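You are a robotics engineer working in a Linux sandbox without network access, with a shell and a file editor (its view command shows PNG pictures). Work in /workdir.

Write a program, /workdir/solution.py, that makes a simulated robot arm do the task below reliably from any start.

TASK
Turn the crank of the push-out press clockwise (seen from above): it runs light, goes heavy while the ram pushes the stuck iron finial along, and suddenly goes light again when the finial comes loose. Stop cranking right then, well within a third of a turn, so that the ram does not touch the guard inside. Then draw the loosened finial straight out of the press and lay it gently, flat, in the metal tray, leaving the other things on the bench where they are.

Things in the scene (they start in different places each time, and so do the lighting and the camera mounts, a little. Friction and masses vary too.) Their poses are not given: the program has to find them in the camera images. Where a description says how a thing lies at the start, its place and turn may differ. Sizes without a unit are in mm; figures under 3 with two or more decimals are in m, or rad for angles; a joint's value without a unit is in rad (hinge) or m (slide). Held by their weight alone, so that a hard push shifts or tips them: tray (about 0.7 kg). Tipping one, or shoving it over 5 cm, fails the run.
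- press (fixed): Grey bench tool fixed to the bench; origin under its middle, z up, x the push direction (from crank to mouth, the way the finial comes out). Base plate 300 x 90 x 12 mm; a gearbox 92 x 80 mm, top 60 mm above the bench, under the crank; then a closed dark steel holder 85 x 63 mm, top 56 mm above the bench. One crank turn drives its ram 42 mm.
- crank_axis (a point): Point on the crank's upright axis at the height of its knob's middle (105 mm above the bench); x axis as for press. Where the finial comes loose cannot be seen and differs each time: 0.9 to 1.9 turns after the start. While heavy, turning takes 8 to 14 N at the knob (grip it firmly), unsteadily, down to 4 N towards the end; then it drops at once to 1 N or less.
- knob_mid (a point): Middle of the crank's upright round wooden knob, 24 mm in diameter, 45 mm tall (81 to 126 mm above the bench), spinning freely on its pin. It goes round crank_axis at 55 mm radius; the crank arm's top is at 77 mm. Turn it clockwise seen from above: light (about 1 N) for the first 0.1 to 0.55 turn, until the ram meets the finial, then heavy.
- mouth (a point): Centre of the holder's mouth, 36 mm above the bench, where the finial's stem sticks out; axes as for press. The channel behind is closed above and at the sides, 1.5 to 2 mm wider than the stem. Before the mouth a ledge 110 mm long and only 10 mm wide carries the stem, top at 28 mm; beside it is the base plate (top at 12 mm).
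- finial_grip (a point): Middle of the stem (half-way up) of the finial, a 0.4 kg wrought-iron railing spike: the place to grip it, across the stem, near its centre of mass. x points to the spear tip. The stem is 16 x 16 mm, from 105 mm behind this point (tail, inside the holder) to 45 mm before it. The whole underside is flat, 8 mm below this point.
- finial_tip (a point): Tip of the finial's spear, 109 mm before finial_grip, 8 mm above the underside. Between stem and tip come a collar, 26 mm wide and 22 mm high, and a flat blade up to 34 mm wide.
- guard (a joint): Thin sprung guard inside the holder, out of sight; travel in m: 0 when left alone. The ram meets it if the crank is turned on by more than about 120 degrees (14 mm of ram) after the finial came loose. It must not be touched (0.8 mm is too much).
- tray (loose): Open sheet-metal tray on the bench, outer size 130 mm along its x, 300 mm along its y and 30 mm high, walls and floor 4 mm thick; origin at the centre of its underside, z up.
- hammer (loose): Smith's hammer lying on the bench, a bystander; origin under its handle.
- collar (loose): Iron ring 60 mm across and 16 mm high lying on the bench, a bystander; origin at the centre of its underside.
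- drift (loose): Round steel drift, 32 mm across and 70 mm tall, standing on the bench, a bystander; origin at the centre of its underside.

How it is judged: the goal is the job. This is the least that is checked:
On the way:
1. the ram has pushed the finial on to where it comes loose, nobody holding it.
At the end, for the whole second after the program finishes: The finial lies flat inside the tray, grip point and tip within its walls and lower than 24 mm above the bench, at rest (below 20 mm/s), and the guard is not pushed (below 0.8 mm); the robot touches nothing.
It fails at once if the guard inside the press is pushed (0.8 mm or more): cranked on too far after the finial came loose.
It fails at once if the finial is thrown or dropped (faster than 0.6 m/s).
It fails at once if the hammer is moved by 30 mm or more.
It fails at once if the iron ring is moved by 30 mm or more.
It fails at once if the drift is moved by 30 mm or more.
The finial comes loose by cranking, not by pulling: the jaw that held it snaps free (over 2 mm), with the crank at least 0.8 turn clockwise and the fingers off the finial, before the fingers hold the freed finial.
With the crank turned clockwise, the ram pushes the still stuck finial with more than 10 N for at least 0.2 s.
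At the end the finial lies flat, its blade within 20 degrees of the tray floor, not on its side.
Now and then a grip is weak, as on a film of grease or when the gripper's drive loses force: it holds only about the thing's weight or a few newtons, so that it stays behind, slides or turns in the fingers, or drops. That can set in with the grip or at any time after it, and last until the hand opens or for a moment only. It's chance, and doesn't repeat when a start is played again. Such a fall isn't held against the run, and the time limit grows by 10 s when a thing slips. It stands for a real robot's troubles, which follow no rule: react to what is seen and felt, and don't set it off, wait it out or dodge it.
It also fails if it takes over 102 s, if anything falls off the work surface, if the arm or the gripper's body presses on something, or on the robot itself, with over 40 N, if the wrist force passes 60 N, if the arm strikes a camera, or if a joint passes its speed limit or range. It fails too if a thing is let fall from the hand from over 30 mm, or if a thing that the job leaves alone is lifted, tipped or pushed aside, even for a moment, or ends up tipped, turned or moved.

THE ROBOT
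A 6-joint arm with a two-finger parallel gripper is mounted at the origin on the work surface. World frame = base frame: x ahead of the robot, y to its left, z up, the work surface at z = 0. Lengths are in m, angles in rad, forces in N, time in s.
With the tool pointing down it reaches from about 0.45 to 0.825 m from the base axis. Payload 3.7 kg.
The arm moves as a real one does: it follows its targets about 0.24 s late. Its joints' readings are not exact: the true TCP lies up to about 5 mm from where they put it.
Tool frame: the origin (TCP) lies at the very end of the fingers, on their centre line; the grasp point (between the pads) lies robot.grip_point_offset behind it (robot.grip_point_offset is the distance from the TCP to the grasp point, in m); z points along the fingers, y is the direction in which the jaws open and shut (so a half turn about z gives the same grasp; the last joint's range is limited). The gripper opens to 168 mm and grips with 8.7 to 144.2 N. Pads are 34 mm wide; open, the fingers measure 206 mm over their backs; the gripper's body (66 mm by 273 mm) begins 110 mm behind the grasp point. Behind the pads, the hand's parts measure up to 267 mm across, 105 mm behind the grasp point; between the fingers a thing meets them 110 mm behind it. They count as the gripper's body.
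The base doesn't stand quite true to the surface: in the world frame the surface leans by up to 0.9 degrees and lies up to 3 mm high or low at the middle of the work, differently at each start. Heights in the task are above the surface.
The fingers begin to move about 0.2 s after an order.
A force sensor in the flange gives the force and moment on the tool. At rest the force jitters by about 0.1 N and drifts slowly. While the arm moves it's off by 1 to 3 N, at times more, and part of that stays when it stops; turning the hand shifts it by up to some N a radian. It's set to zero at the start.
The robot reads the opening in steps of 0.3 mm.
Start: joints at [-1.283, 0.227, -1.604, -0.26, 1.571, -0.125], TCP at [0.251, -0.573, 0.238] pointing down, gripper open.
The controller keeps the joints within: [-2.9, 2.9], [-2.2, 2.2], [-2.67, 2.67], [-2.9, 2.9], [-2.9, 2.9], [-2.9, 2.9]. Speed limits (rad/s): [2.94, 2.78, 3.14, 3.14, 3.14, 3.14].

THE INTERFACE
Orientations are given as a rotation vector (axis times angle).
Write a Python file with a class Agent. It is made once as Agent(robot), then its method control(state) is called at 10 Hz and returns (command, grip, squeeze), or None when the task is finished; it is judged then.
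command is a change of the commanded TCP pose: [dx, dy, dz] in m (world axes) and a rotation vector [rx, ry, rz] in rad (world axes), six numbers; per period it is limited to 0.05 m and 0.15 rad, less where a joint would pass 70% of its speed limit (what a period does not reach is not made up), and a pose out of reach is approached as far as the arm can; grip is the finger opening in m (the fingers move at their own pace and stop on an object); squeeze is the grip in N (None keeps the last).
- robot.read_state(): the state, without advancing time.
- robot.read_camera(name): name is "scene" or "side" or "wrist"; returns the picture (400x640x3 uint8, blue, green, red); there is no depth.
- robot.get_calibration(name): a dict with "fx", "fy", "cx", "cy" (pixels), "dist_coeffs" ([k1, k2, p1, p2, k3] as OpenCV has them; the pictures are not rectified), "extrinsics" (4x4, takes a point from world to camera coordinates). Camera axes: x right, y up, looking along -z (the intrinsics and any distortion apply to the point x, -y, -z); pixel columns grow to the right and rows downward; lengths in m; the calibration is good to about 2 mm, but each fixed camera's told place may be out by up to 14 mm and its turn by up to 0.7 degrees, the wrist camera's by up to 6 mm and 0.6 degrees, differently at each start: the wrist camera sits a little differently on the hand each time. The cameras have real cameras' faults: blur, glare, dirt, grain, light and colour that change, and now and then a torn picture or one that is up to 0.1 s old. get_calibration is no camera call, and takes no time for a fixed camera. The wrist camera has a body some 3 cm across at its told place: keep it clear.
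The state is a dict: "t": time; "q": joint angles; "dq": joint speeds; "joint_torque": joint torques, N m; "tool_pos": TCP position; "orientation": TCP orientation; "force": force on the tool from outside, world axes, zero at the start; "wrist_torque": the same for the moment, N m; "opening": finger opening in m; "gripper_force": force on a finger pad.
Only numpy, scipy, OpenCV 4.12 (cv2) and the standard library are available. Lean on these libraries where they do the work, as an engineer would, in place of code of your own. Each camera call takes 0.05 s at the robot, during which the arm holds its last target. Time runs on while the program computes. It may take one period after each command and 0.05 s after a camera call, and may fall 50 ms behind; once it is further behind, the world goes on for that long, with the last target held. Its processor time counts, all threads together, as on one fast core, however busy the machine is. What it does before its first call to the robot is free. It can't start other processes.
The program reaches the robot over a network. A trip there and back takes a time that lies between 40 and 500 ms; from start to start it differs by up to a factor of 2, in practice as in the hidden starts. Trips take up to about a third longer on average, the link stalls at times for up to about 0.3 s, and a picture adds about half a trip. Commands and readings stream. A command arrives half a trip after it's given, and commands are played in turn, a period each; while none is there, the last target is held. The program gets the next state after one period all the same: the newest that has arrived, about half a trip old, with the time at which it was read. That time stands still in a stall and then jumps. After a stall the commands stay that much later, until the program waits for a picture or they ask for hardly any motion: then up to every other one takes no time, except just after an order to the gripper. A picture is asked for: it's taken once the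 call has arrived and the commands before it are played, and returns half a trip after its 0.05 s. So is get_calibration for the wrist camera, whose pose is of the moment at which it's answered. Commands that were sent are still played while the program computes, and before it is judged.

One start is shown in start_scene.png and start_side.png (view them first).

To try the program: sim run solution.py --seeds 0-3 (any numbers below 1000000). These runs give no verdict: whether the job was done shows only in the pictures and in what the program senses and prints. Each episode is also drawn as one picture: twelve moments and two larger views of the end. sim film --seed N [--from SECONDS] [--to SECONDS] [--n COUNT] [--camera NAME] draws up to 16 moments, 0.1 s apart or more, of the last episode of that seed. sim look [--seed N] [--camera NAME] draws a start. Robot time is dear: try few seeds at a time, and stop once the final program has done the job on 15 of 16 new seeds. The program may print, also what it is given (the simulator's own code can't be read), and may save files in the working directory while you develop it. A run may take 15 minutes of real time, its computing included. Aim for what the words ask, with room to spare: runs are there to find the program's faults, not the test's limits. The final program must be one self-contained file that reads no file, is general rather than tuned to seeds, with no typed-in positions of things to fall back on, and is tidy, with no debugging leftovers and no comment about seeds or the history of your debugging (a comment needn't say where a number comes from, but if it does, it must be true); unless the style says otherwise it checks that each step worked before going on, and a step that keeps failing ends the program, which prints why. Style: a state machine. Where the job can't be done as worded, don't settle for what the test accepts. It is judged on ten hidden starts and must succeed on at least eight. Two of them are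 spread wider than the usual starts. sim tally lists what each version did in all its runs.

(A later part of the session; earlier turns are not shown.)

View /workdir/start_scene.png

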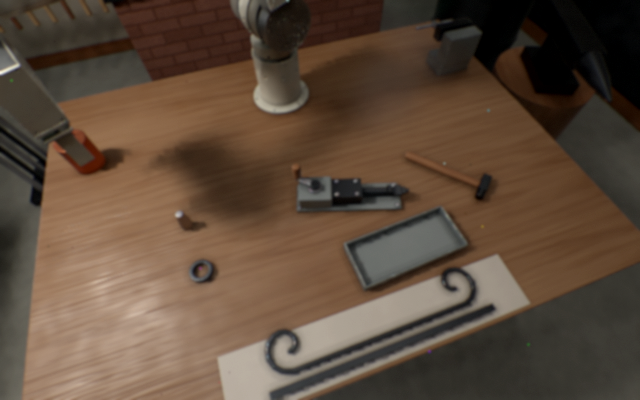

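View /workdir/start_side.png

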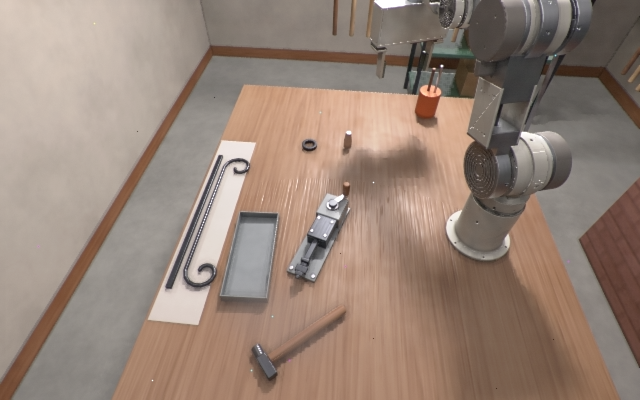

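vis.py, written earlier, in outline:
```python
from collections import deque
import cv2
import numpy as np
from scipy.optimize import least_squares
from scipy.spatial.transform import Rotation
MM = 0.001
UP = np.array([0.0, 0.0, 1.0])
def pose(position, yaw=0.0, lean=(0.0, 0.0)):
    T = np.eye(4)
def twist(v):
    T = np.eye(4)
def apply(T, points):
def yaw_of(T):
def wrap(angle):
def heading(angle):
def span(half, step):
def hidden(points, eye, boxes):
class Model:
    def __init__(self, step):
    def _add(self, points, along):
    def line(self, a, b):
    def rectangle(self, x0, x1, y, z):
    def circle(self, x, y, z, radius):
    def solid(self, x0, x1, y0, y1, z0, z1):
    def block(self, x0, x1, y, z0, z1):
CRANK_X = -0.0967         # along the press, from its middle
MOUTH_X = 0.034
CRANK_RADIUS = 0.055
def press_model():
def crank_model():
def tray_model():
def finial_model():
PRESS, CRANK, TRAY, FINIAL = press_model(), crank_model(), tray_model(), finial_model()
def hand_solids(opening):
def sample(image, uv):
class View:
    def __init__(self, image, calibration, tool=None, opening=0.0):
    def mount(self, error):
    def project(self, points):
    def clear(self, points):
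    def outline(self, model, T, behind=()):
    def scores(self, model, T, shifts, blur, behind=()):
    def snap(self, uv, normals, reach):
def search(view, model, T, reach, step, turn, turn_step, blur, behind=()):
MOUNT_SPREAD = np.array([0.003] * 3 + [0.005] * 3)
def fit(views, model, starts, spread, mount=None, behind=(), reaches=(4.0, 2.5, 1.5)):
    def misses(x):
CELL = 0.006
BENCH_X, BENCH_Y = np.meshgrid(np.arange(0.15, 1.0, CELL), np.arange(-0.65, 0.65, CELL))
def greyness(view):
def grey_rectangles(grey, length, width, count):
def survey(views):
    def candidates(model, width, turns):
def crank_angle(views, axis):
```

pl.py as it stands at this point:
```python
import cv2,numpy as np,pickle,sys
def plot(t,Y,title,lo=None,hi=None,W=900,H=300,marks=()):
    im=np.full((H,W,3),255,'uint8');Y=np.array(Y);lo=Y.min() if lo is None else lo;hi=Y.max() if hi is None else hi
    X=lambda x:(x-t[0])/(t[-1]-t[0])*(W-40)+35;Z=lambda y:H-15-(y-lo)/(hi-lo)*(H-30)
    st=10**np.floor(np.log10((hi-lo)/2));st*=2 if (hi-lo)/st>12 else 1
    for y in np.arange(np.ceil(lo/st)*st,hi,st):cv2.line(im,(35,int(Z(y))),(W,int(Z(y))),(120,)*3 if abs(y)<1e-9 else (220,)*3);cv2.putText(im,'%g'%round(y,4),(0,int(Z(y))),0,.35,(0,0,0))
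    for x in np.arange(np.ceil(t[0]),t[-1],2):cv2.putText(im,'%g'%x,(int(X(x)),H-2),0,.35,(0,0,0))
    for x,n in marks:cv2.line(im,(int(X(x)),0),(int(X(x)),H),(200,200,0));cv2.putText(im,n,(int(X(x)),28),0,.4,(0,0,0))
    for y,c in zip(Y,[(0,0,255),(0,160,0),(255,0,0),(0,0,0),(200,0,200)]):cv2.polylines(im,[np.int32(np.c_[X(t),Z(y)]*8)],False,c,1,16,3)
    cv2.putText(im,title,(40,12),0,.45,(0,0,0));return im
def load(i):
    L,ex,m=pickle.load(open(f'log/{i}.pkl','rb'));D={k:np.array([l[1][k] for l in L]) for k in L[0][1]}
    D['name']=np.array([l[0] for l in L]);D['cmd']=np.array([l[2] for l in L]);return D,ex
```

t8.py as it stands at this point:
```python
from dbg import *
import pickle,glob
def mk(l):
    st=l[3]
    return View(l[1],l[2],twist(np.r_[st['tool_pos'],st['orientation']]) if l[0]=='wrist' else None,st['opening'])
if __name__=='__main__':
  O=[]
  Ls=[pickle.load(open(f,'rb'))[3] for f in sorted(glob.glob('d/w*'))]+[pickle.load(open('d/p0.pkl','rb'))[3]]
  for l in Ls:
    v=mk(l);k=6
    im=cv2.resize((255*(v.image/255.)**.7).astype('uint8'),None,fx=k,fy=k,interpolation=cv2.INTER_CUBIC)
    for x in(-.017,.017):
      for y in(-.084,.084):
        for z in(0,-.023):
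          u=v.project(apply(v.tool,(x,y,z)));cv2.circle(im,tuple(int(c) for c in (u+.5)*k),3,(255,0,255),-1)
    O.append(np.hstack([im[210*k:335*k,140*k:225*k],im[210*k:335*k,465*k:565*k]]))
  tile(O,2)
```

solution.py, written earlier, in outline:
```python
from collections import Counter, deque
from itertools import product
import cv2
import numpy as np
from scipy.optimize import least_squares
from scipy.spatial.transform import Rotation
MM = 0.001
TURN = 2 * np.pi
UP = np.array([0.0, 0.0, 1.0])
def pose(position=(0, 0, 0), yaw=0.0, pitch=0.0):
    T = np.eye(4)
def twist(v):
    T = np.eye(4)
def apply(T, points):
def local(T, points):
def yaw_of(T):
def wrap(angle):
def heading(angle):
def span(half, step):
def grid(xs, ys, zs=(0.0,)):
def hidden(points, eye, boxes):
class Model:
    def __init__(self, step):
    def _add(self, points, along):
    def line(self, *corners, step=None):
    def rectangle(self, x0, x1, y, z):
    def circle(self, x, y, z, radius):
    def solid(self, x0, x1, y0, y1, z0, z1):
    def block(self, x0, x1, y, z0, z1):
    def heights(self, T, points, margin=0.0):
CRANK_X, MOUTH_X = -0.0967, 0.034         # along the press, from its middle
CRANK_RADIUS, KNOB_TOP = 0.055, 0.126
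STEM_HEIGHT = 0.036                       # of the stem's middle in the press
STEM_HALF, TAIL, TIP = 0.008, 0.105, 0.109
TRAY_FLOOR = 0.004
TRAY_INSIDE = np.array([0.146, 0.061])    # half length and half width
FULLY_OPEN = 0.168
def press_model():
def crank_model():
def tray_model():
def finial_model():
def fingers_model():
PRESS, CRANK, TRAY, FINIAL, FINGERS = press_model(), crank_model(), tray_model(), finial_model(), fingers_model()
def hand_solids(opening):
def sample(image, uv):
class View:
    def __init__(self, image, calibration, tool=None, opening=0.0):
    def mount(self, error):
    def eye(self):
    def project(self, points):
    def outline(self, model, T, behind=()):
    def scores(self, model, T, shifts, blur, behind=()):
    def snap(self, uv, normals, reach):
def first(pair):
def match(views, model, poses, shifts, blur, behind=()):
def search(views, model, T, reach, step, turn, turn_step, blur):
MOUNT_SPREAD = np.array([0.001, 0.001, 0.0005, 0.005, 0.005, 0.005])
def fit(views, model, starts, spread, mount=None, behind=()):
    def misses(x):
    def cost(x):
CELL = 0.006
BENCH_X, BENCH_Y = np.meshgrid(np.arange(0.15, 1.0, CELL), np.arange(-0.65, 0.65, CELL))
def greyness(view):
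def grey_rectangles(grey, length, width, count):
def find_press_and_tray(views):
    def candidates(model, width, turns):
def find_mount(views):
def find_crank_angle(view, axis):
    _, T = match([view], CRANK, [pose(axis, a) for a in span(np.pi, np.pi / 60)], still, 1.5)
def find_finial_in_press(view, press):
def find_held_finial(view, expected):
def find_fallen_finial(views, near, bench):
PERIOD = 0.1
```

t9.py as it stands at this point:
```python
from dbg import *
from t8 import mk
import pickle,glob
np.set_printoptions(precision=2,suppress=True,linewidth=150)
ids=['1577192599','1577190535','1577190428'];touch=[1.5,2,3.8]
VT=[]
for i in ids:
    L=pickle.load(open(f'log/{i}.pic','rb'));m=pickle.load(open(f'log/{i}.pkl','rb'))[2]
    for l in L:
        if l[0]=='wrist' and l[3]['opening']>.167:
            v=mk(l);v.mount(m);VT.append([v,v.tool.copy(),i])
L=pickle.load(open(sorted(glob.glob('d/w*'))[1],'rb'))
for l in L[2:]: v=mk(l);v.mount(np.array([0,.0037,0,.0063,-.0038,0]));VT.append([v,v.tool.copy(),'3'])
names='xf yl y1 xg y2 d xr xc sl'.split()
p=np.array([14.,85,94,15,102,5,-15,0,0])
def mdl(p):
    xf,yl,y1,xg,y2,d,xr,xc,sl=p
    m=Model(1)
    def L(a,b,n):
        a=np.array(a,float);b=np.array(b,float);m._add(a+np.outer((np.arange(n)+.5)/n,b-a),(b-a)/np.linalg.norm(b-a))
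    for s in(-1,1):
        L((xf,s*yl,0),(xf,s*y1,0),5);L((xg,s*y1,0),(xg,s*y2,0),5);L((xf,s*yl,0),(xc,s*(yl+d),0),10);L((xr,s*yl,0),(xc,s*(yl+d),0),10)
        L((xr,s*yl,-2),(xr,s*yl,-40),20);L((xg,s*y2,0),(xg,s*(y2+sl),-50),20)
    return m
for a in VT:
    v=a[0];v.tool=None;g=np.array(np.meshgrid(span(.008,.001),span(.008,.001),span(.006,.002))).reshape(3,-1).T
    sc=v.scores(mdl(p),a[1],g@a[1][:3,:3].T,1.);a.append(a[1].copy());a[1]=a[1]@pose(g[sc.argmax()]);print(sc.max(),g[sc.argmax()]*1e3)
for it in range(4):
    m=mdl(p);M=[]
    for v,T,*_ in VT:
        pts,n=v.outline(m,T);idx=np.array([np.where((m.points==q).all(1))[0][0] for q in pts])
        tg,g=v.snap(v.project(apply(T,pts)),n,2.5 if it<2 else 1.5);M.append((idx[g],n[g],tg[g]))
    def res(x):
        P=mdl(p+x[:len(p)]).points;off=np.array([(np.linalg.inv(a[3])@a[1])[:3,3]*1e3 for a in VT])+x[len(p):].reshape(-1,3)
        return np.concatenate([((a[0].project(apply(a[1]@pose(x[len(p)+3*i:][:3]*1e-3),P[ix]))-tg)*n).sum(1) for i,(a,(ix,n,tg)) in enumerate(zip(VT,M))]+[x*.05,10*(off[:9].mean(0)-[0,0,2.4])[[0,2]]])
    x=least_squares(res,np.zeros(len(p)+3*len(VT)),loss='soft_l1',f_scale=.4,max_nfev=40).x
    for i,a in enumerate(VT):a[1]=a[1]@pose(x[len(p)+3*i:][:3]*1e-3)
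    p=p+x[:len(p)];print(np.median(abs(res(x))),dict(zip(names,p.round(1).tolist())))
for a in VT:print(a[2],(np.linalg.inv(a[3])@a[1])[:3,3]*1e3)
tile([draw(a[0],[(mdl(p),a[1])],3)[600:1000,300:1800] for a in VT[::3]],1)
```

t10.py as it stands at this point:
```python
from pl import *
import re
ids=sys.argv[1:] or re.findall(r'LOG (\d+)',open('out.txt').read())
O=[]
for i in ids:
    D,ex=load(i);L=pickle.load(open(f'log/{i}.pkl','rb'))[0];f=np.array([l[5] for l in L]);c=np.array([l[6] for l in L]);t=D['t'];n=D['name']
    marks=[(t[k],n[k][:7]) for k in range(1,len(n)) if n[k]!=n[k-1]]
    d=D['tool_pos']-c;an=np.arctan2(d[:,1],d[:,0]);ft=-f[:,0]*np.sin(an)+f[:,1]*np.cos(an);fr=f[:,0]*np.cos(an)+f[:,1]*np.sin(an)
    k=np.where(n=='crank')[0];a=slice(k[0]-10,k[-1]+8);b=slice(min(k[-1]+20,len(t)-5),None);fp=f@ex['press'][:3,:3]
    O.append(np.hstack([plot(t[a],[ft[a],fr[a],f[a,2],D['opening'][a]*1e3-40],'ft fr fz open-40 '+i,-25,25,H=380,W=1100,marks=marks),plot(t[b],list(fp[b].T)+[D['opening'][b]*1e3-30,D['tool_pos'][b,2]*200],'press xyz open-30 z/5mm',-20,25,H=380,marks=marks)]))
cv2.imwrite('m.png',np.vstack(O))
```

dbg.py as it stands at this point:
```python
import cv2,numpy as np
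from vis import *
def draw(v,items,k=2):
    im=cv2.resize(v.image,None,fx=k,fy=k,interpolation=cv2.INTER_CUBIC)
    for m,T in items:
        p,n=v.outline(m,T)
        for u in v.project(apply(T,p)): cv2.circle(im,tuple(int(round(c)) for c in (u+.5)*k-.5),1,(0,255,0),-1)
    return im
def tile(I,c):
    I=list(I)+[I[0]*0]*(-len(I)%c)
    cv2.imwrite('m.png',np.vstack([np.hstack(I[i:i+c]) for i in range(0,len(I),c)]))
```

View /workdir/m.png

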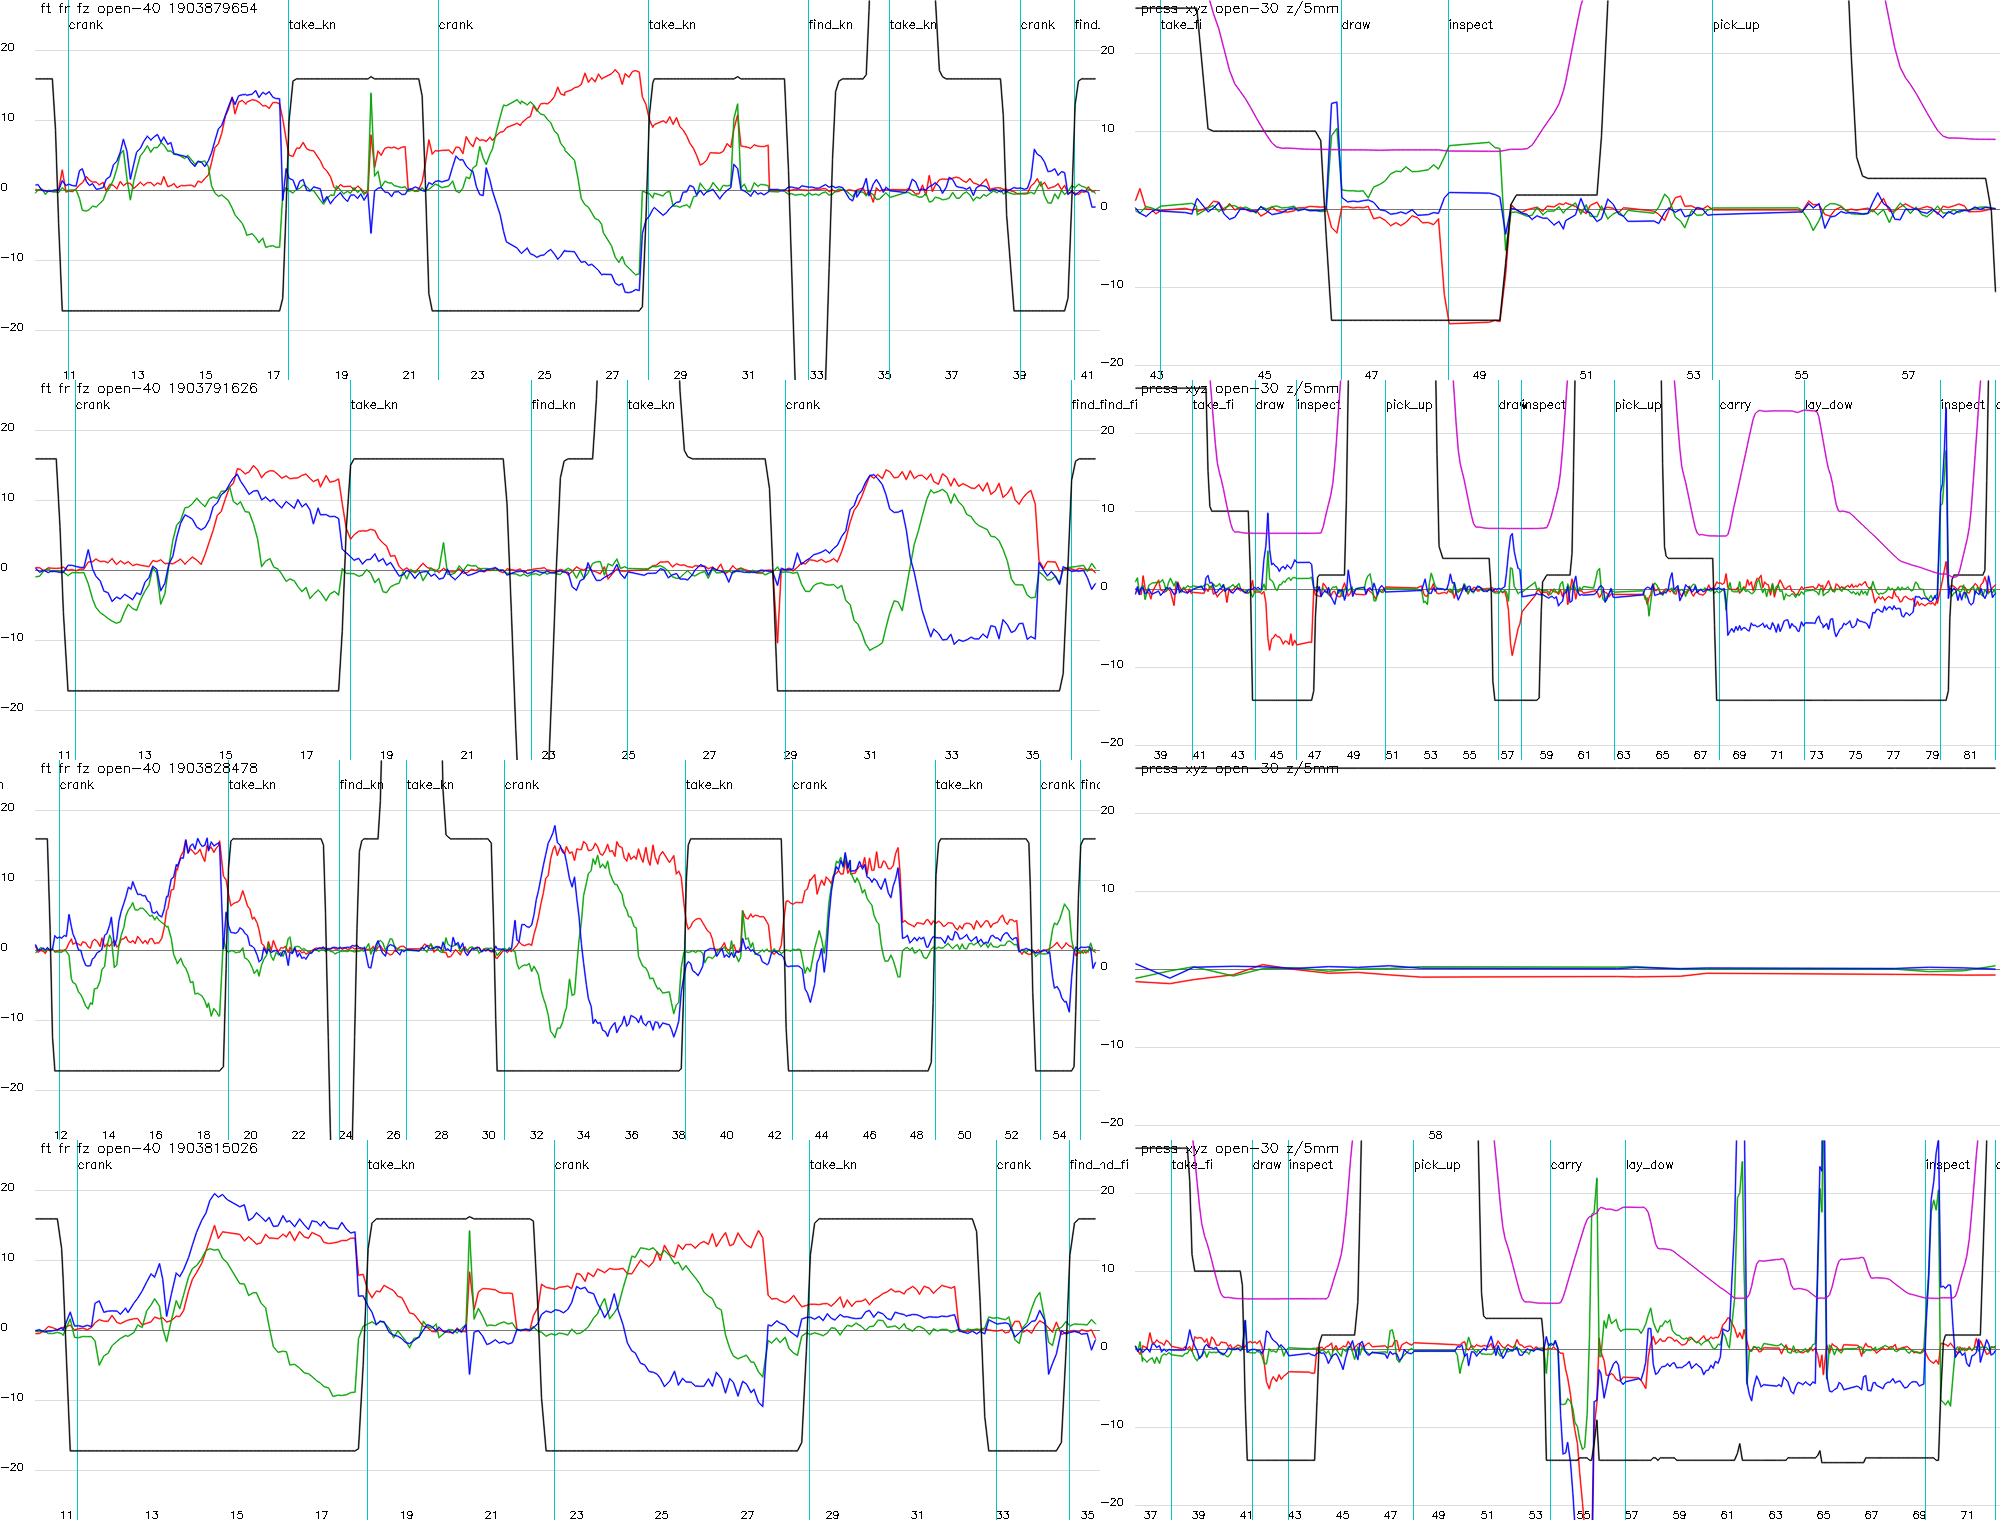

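```bash
cd /workdir; sed -i 's/from vis import/from solution import/' dbg.py; cat > t11.py <<'E'
from dbg import *
from pl import load
import pickle,time
np.set_printoptions(precision=3,suppress=True,linewidth=150)
def views(i):
    L=pickle.load(open(f'log/{i}.pic','rb'));m=pickle.load(open(f'log/{i}.pkl','rb'))[2];V=[]
    for l in L:
        if l[0]=='wrist':
            v=View(l[1],l[2],twist(np.r_[l[3]['tool_pos'],l[3]['orientation']]),l[3]['opening']);v.mount(m);v.t=l[3]['t'];V.append(v)
    return V
if __name__=='__main__':
  O=[]
  for i,t in (('1903879654',53.6),('1903815026',48.3),('1903791626',51.1)):
    D,ex=load(i);V=[v for v in views(i) if v.t<t];P=ex['press'];print([round(v.t,1) for v in V])
    t0=time.time();s,T=find_fallen_finial(V[-2:],P@pose((.12,0,.036)),P[2,3]);print(s,np.linalg.inv(P)@T,time.time()-t0)
    O+=[draw(V[-3],[(PRESS,P)])[:700,300:1000]]+[draw(v,[(FINIAL,T),(PRESS,P)])[:700,300:1000] for v in V[-2:]]
  tile(O,3)
  D,ex=load('1903879654');m=(D['t']>45.8)&(D['t']<49);print(np.c_[D['t'],D['gripper_force'],D['opening']*1e3,D['force']][m])
E
python3 t11.py
```

View /workdir/m.png

```text
[3.9, 7.5, 35.7, 43.6, 48.9, 49.2, 52.2]
0.4699809691219687 [[ 0.997 -0.011 -0.082  0.096]
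 [ 0.013  1.     0.027 -0.001]
 [ 0.082 -0.028  0.996  0.034]
 [ 0.     0.     0.     1.   ]] 0.8824231624603271
[3.8, 7.6, 38.5, 43.4, 43.8, 46.9]
0.5672882056475456 [[ 0.995 -0.001 -0.099  0.126]
 [ 0.003  1.     0.024  0.001]
 [ 0.099 -0.024  0.995  0.034]
 [ 0.     0.     0.     1.   ]] 0.702131986618042
[4.2, 7.8, 25.4, 41.4, 46.7, 47.0, 49.8]
0.5580632309162232 [[ 0.996  0.001 -0.088  0.138]
 [-0.003  1.    -0.02   0.   ]
 [ 0.088  0.02   0.996  0.032]
 [ 0.     0.     0.     1.   ]] 0.7696437835693359
[[ 45.875   0.     40.128  -5.818  -8.343   0.329]
 [ 45.975   0.     40.128  -5.641  -8.208   0.116]
 [ 46.075   0.     40.128  -5.609  -8.269   0.144]
 [ 46.175   0.     38.912  -5.511  -8.365   0.129]
 [ 46.275   0.     26.752  -5.541  -8.306   0.339]
 [ 46.375  18.005  15.808 -15.563  -7.813  13.926]
 [ 46.475  18.008  15.808 -16.696  -8.172  14.086]
 [ 46.567  18.002  15.808  -8.138  -7.473   1.818]
 [ 46.675  18.001  15.808  -8.023  -7.479   1.262]
 [ 46.775  18.001  15.808  -8.069  -7.613   1.358]
 [ 46.867  18.001  15.808  -7.985  -7.585   1.277]
 [ 46.967  18.001  15.808  -8.055  -7.61    1.411]
 [ 47.058  18.002  15.808  -7.142  -7.729   1.499]
 [ 47.158  18.001  15.808  -8.97   -8.787   1.211]
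 [ 47.275  18.     15.808  -9.222  -8.514   0.236]
 [ 47.375  18.     15.808  -9.784  -8.753   0.12 ]
 [ 47.475  18.     15.808 -10.841  -9.107  -0.315]
 [ 47.575  18.     15.808 -11.048  -8.646  -0.235]
 [ 47.667  18.     15.808 -11.122  -9.002  -0.041]
 [ 47.758  17.999  15.808 -11.575  -8.438  -0.253]
 [ 47.875  18.     15.808 -10.728  -7.83    0.248]
 [ 47.975  18.     15.808 -10.81   -8.029  -0.457]
 [ 48.067  17.999  15.808 -11.105  -8.626  -0.438]
 [ 48.175  18.     15.808 -11.213  -8.557  -0.379]
 [ 48.275  18.     15.808 -11.897  -8.632  -0.134]
 [ 48.367  18.     15.808 -11.169  -8.08   -0.22 ]
 [ 48.475  23.054  15.808 -15.691 -16.902   1.753]
 [ 48.567  23.958  15.808 -17.174 -18.711   2.158]]
```

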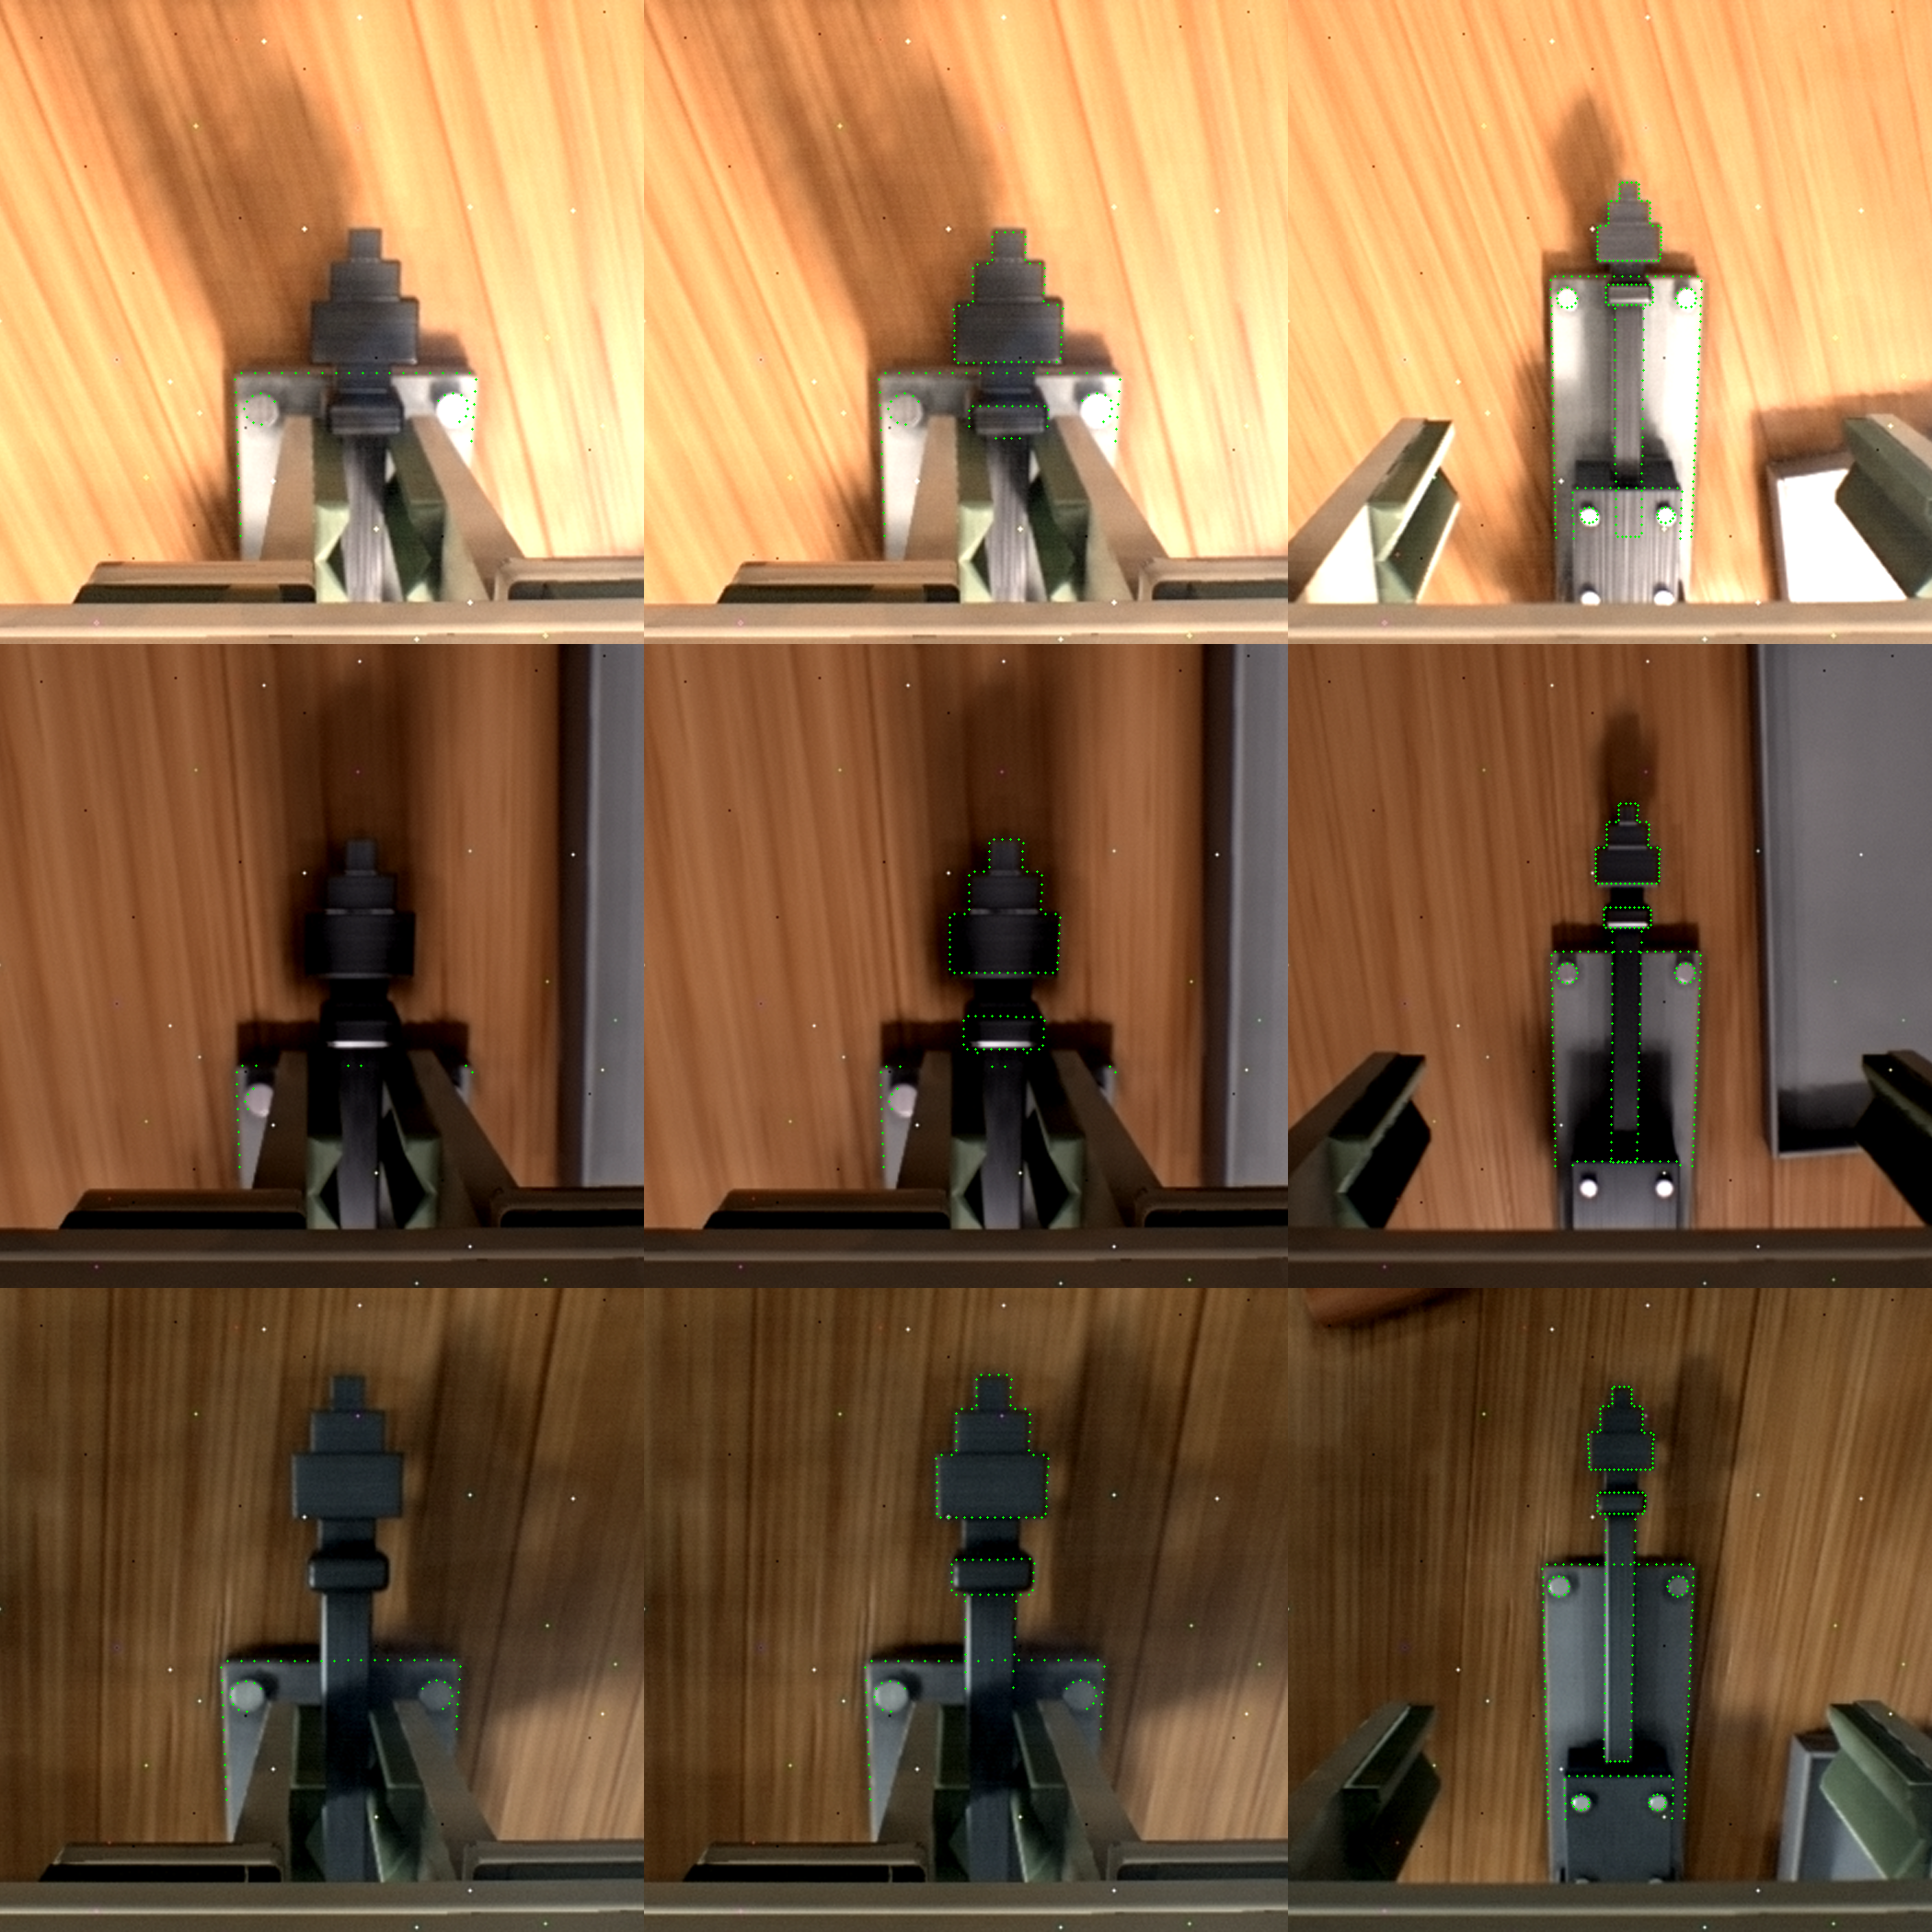

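```bash
cd /workdir; cat > t12.py <<'E'
from t11 import *
names='cz c0 c1 cy z1 z2 z3 x0 x1 x2 x3 w1 w2 w3 sy'.split()
p=np.array([13,45.5,56.5,12.5,7,7,7,67.5,86.5,99.5,109,17,11,5,8.])
def mdl(p):
    cz,c0,c1,cy,z1,z2,z3,x0,x1,x2,x3,w1,w2,w3,sy=p;m=Model(1)
    def L(a,b,n):
        a=np.array(a,float);b=np.array(b,float);m._add(a+np.outer((np.arange(n)+.5)/n,b-a),(b-a)/np.linalg.norm(b-a))
    for s in(-1,1):
        L((-60,sy*s,8),(44,sy*s,8),15);L((c0,0,cz),(c0,cy*s,cz),5);L((c1,0,cz),(c1,cy*s,cz),5);L((c0,cy*s,cz),(c1,cy*s,cz),4)
        L((x0,8*s,z1),(x0,w1*s,z1),4)
        for a,b,w,i,z in((x0,x1,w1,w2,z1),(x1,x2,w2,w3,z2),(x2,x3,w3,0,z3)):L((a,w*s,z),(b,w*s,z),6);L((b,w*s,z),(b,i*s,z),3)
    return m
G=[]
for i,ts in (('1903879654',(43,53)),('1903815026',(38,47.5)),('1903791626',(46,50))):
    D,ex=load(i);P=ex['press'];V=[v for v in views(i) if ts[0]<v.t<ts[1]]
    if i=='1903815026':V=V[1:]
    s,T=match(V,FINIAL,[P@pose((x,0,.036)) for x in np.arange(.08,.15,.001)],np.zeros((1,3)),1.);G.append([V,T]);print(s)
for f in sorted(__import__('glob').glob('d/w*')):
    from t8 import mk
    V=[mk(l) for l in pickle.load(open(f,'rb'))];(_,P),_=find_press_and_tray(V[:2]);V=V[2:];m=find_mount(V)
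    for v in V:v.mount(m)
    st=[search([v],PRESS,search([v],PRESS,P,.04,.004,.09,.03,2.)[1],.004,.001,.02,.01,.8)[1] for v in V]
    sh,P,m2=fit(V,PRESS,st,[0.01, 0.01, 0.005, 0.004, 0.004, 0.03],m);print(sh,m*1e3,m2*1e3)
    s,T=match(V,FINIAL,[P@pose((x,0,.036)) for x in np.arange(.05,.08,.001)],np.zeros((1,3)),1.);G.append([V,T]);print(s)
for it in range(4):
    m=mdl(p);M=[]
    for k,(V,T) in enumerate(G):
      for v in V:
        pts,n=v.outline(m,T)
        if len(pts)<5:continue
        idx=np.array([np.where((m.points==q).all(1))[0][0] for q in pts])
        tg,g=v.snap(v.project(apply(T,pts)),n,2.5 if it<2 else 1.5);M.append((k,v,idx[g],n[g],tg[g]))
    def res(x):
        P=mdl(p+x[:len(p)]).points
        return np.concatenate([((v.project(apply(G[k][1]@pose(np.r_[x[len(p)+2*k:][:2]*1e-3,0]),P[ix]))-tg)*n).sum(1) for k,v,ix,n,tg in M]+[x*.05,[10*(p[10]+x[10]-109)]])
    x=least_squares(res,np.zeros(len(p)+2*len(G)),loss='soft_l1',f_scale=.4,max_nfev=40).x
    for k,a in enumerate(G):a[1]=a[1]@pose(np.r_[x[len(p)+2*k:][:2]*1e-3,0])
    p=p+x[:len(p)];print(np.median(abs(res(x))),dict(zip(names,p.round(1).tolist())))
E
python3 t12.py; sim film --seed 3 --from 54.5 --to 56 --n 4 --camera side
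```

```text
0.4496408612149159
0.45927295016021324
0.523211425179727
0.8336653386454184 [-2.972 -4.849  0.842  0.     0.     0.   ] [-3.523 -5.036  0.812  1.93  -0.633  2.846]
0.3598546588809187
0.8094282848545636 [-0.219 -0.566 -0.417  0.     0.     0.   ] [-1.225 -1.435 -0.425  0.823  1.253  4.011]
0.3669570880783784
0.8398791540785498 [-4.891  0.408  2.761  0.     0.     0.   ] [-5.003  0.43   2.715 -4.679  0.488  7.573]
0.3221261369537749
0.706991710526504 {'cz': 13.5, 'c0': 45.6, 'c1': 54.9, 'cy': 12.5, 'z1': 6.9, 'z2': 6.6, 'z3': 5.7, 'x0': 66.8, 'x1': 86.2, 'x2': 99.1, 'x3': 109.0, 'w1': 17.0, 'w2': 10.9, 'w3': 4.9, 'sy': 7.7}
0.5549266076225983 {'cz': 13.9, 'c0': 45.6, 'c1': 54.5, 'cy': 12.5, 'z1': 6.7, 'z2': 5.4, 'z3': 5.0, 'x0': 66.6, 'x1': 86.4, 'x2': 99.2, 'x3': 109.0, 'w1': 17.1, 'w2': 10.9, 'w3': 4.9, 'sy': 7.5}
0.5048827040741692 {'cz': 13.8, 'c0': 45.6, 'c1': 54.5, 'cy': 12.6, 'z1': 6.0, 'z2': 5.1, 'z3': 5.1, 'x0': 66.6, 'x1': 86.7, 'x2': 99.2, 'x3': 109.0, 'w1': 17.1, 'w2': 11.0, 'w3': 4.9, 'sy': 7.4}
0.50669579095616 {'cz': 13.9, 'c0': 45.5, 'c1': 54.5, 'cy': 12.6, 'z1': 5.9, 'z2': 4.8, 'z3': 5.2, 'x0': 66.6, 'x1': 86.9, 'x2': 99.2, 'x3': 109.0, 'w1': 17.1, 'w2': 11.0, 'w3': 4.9, 'sy': 7.3}
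picture: /workdir/pics/part_0_3.png
```

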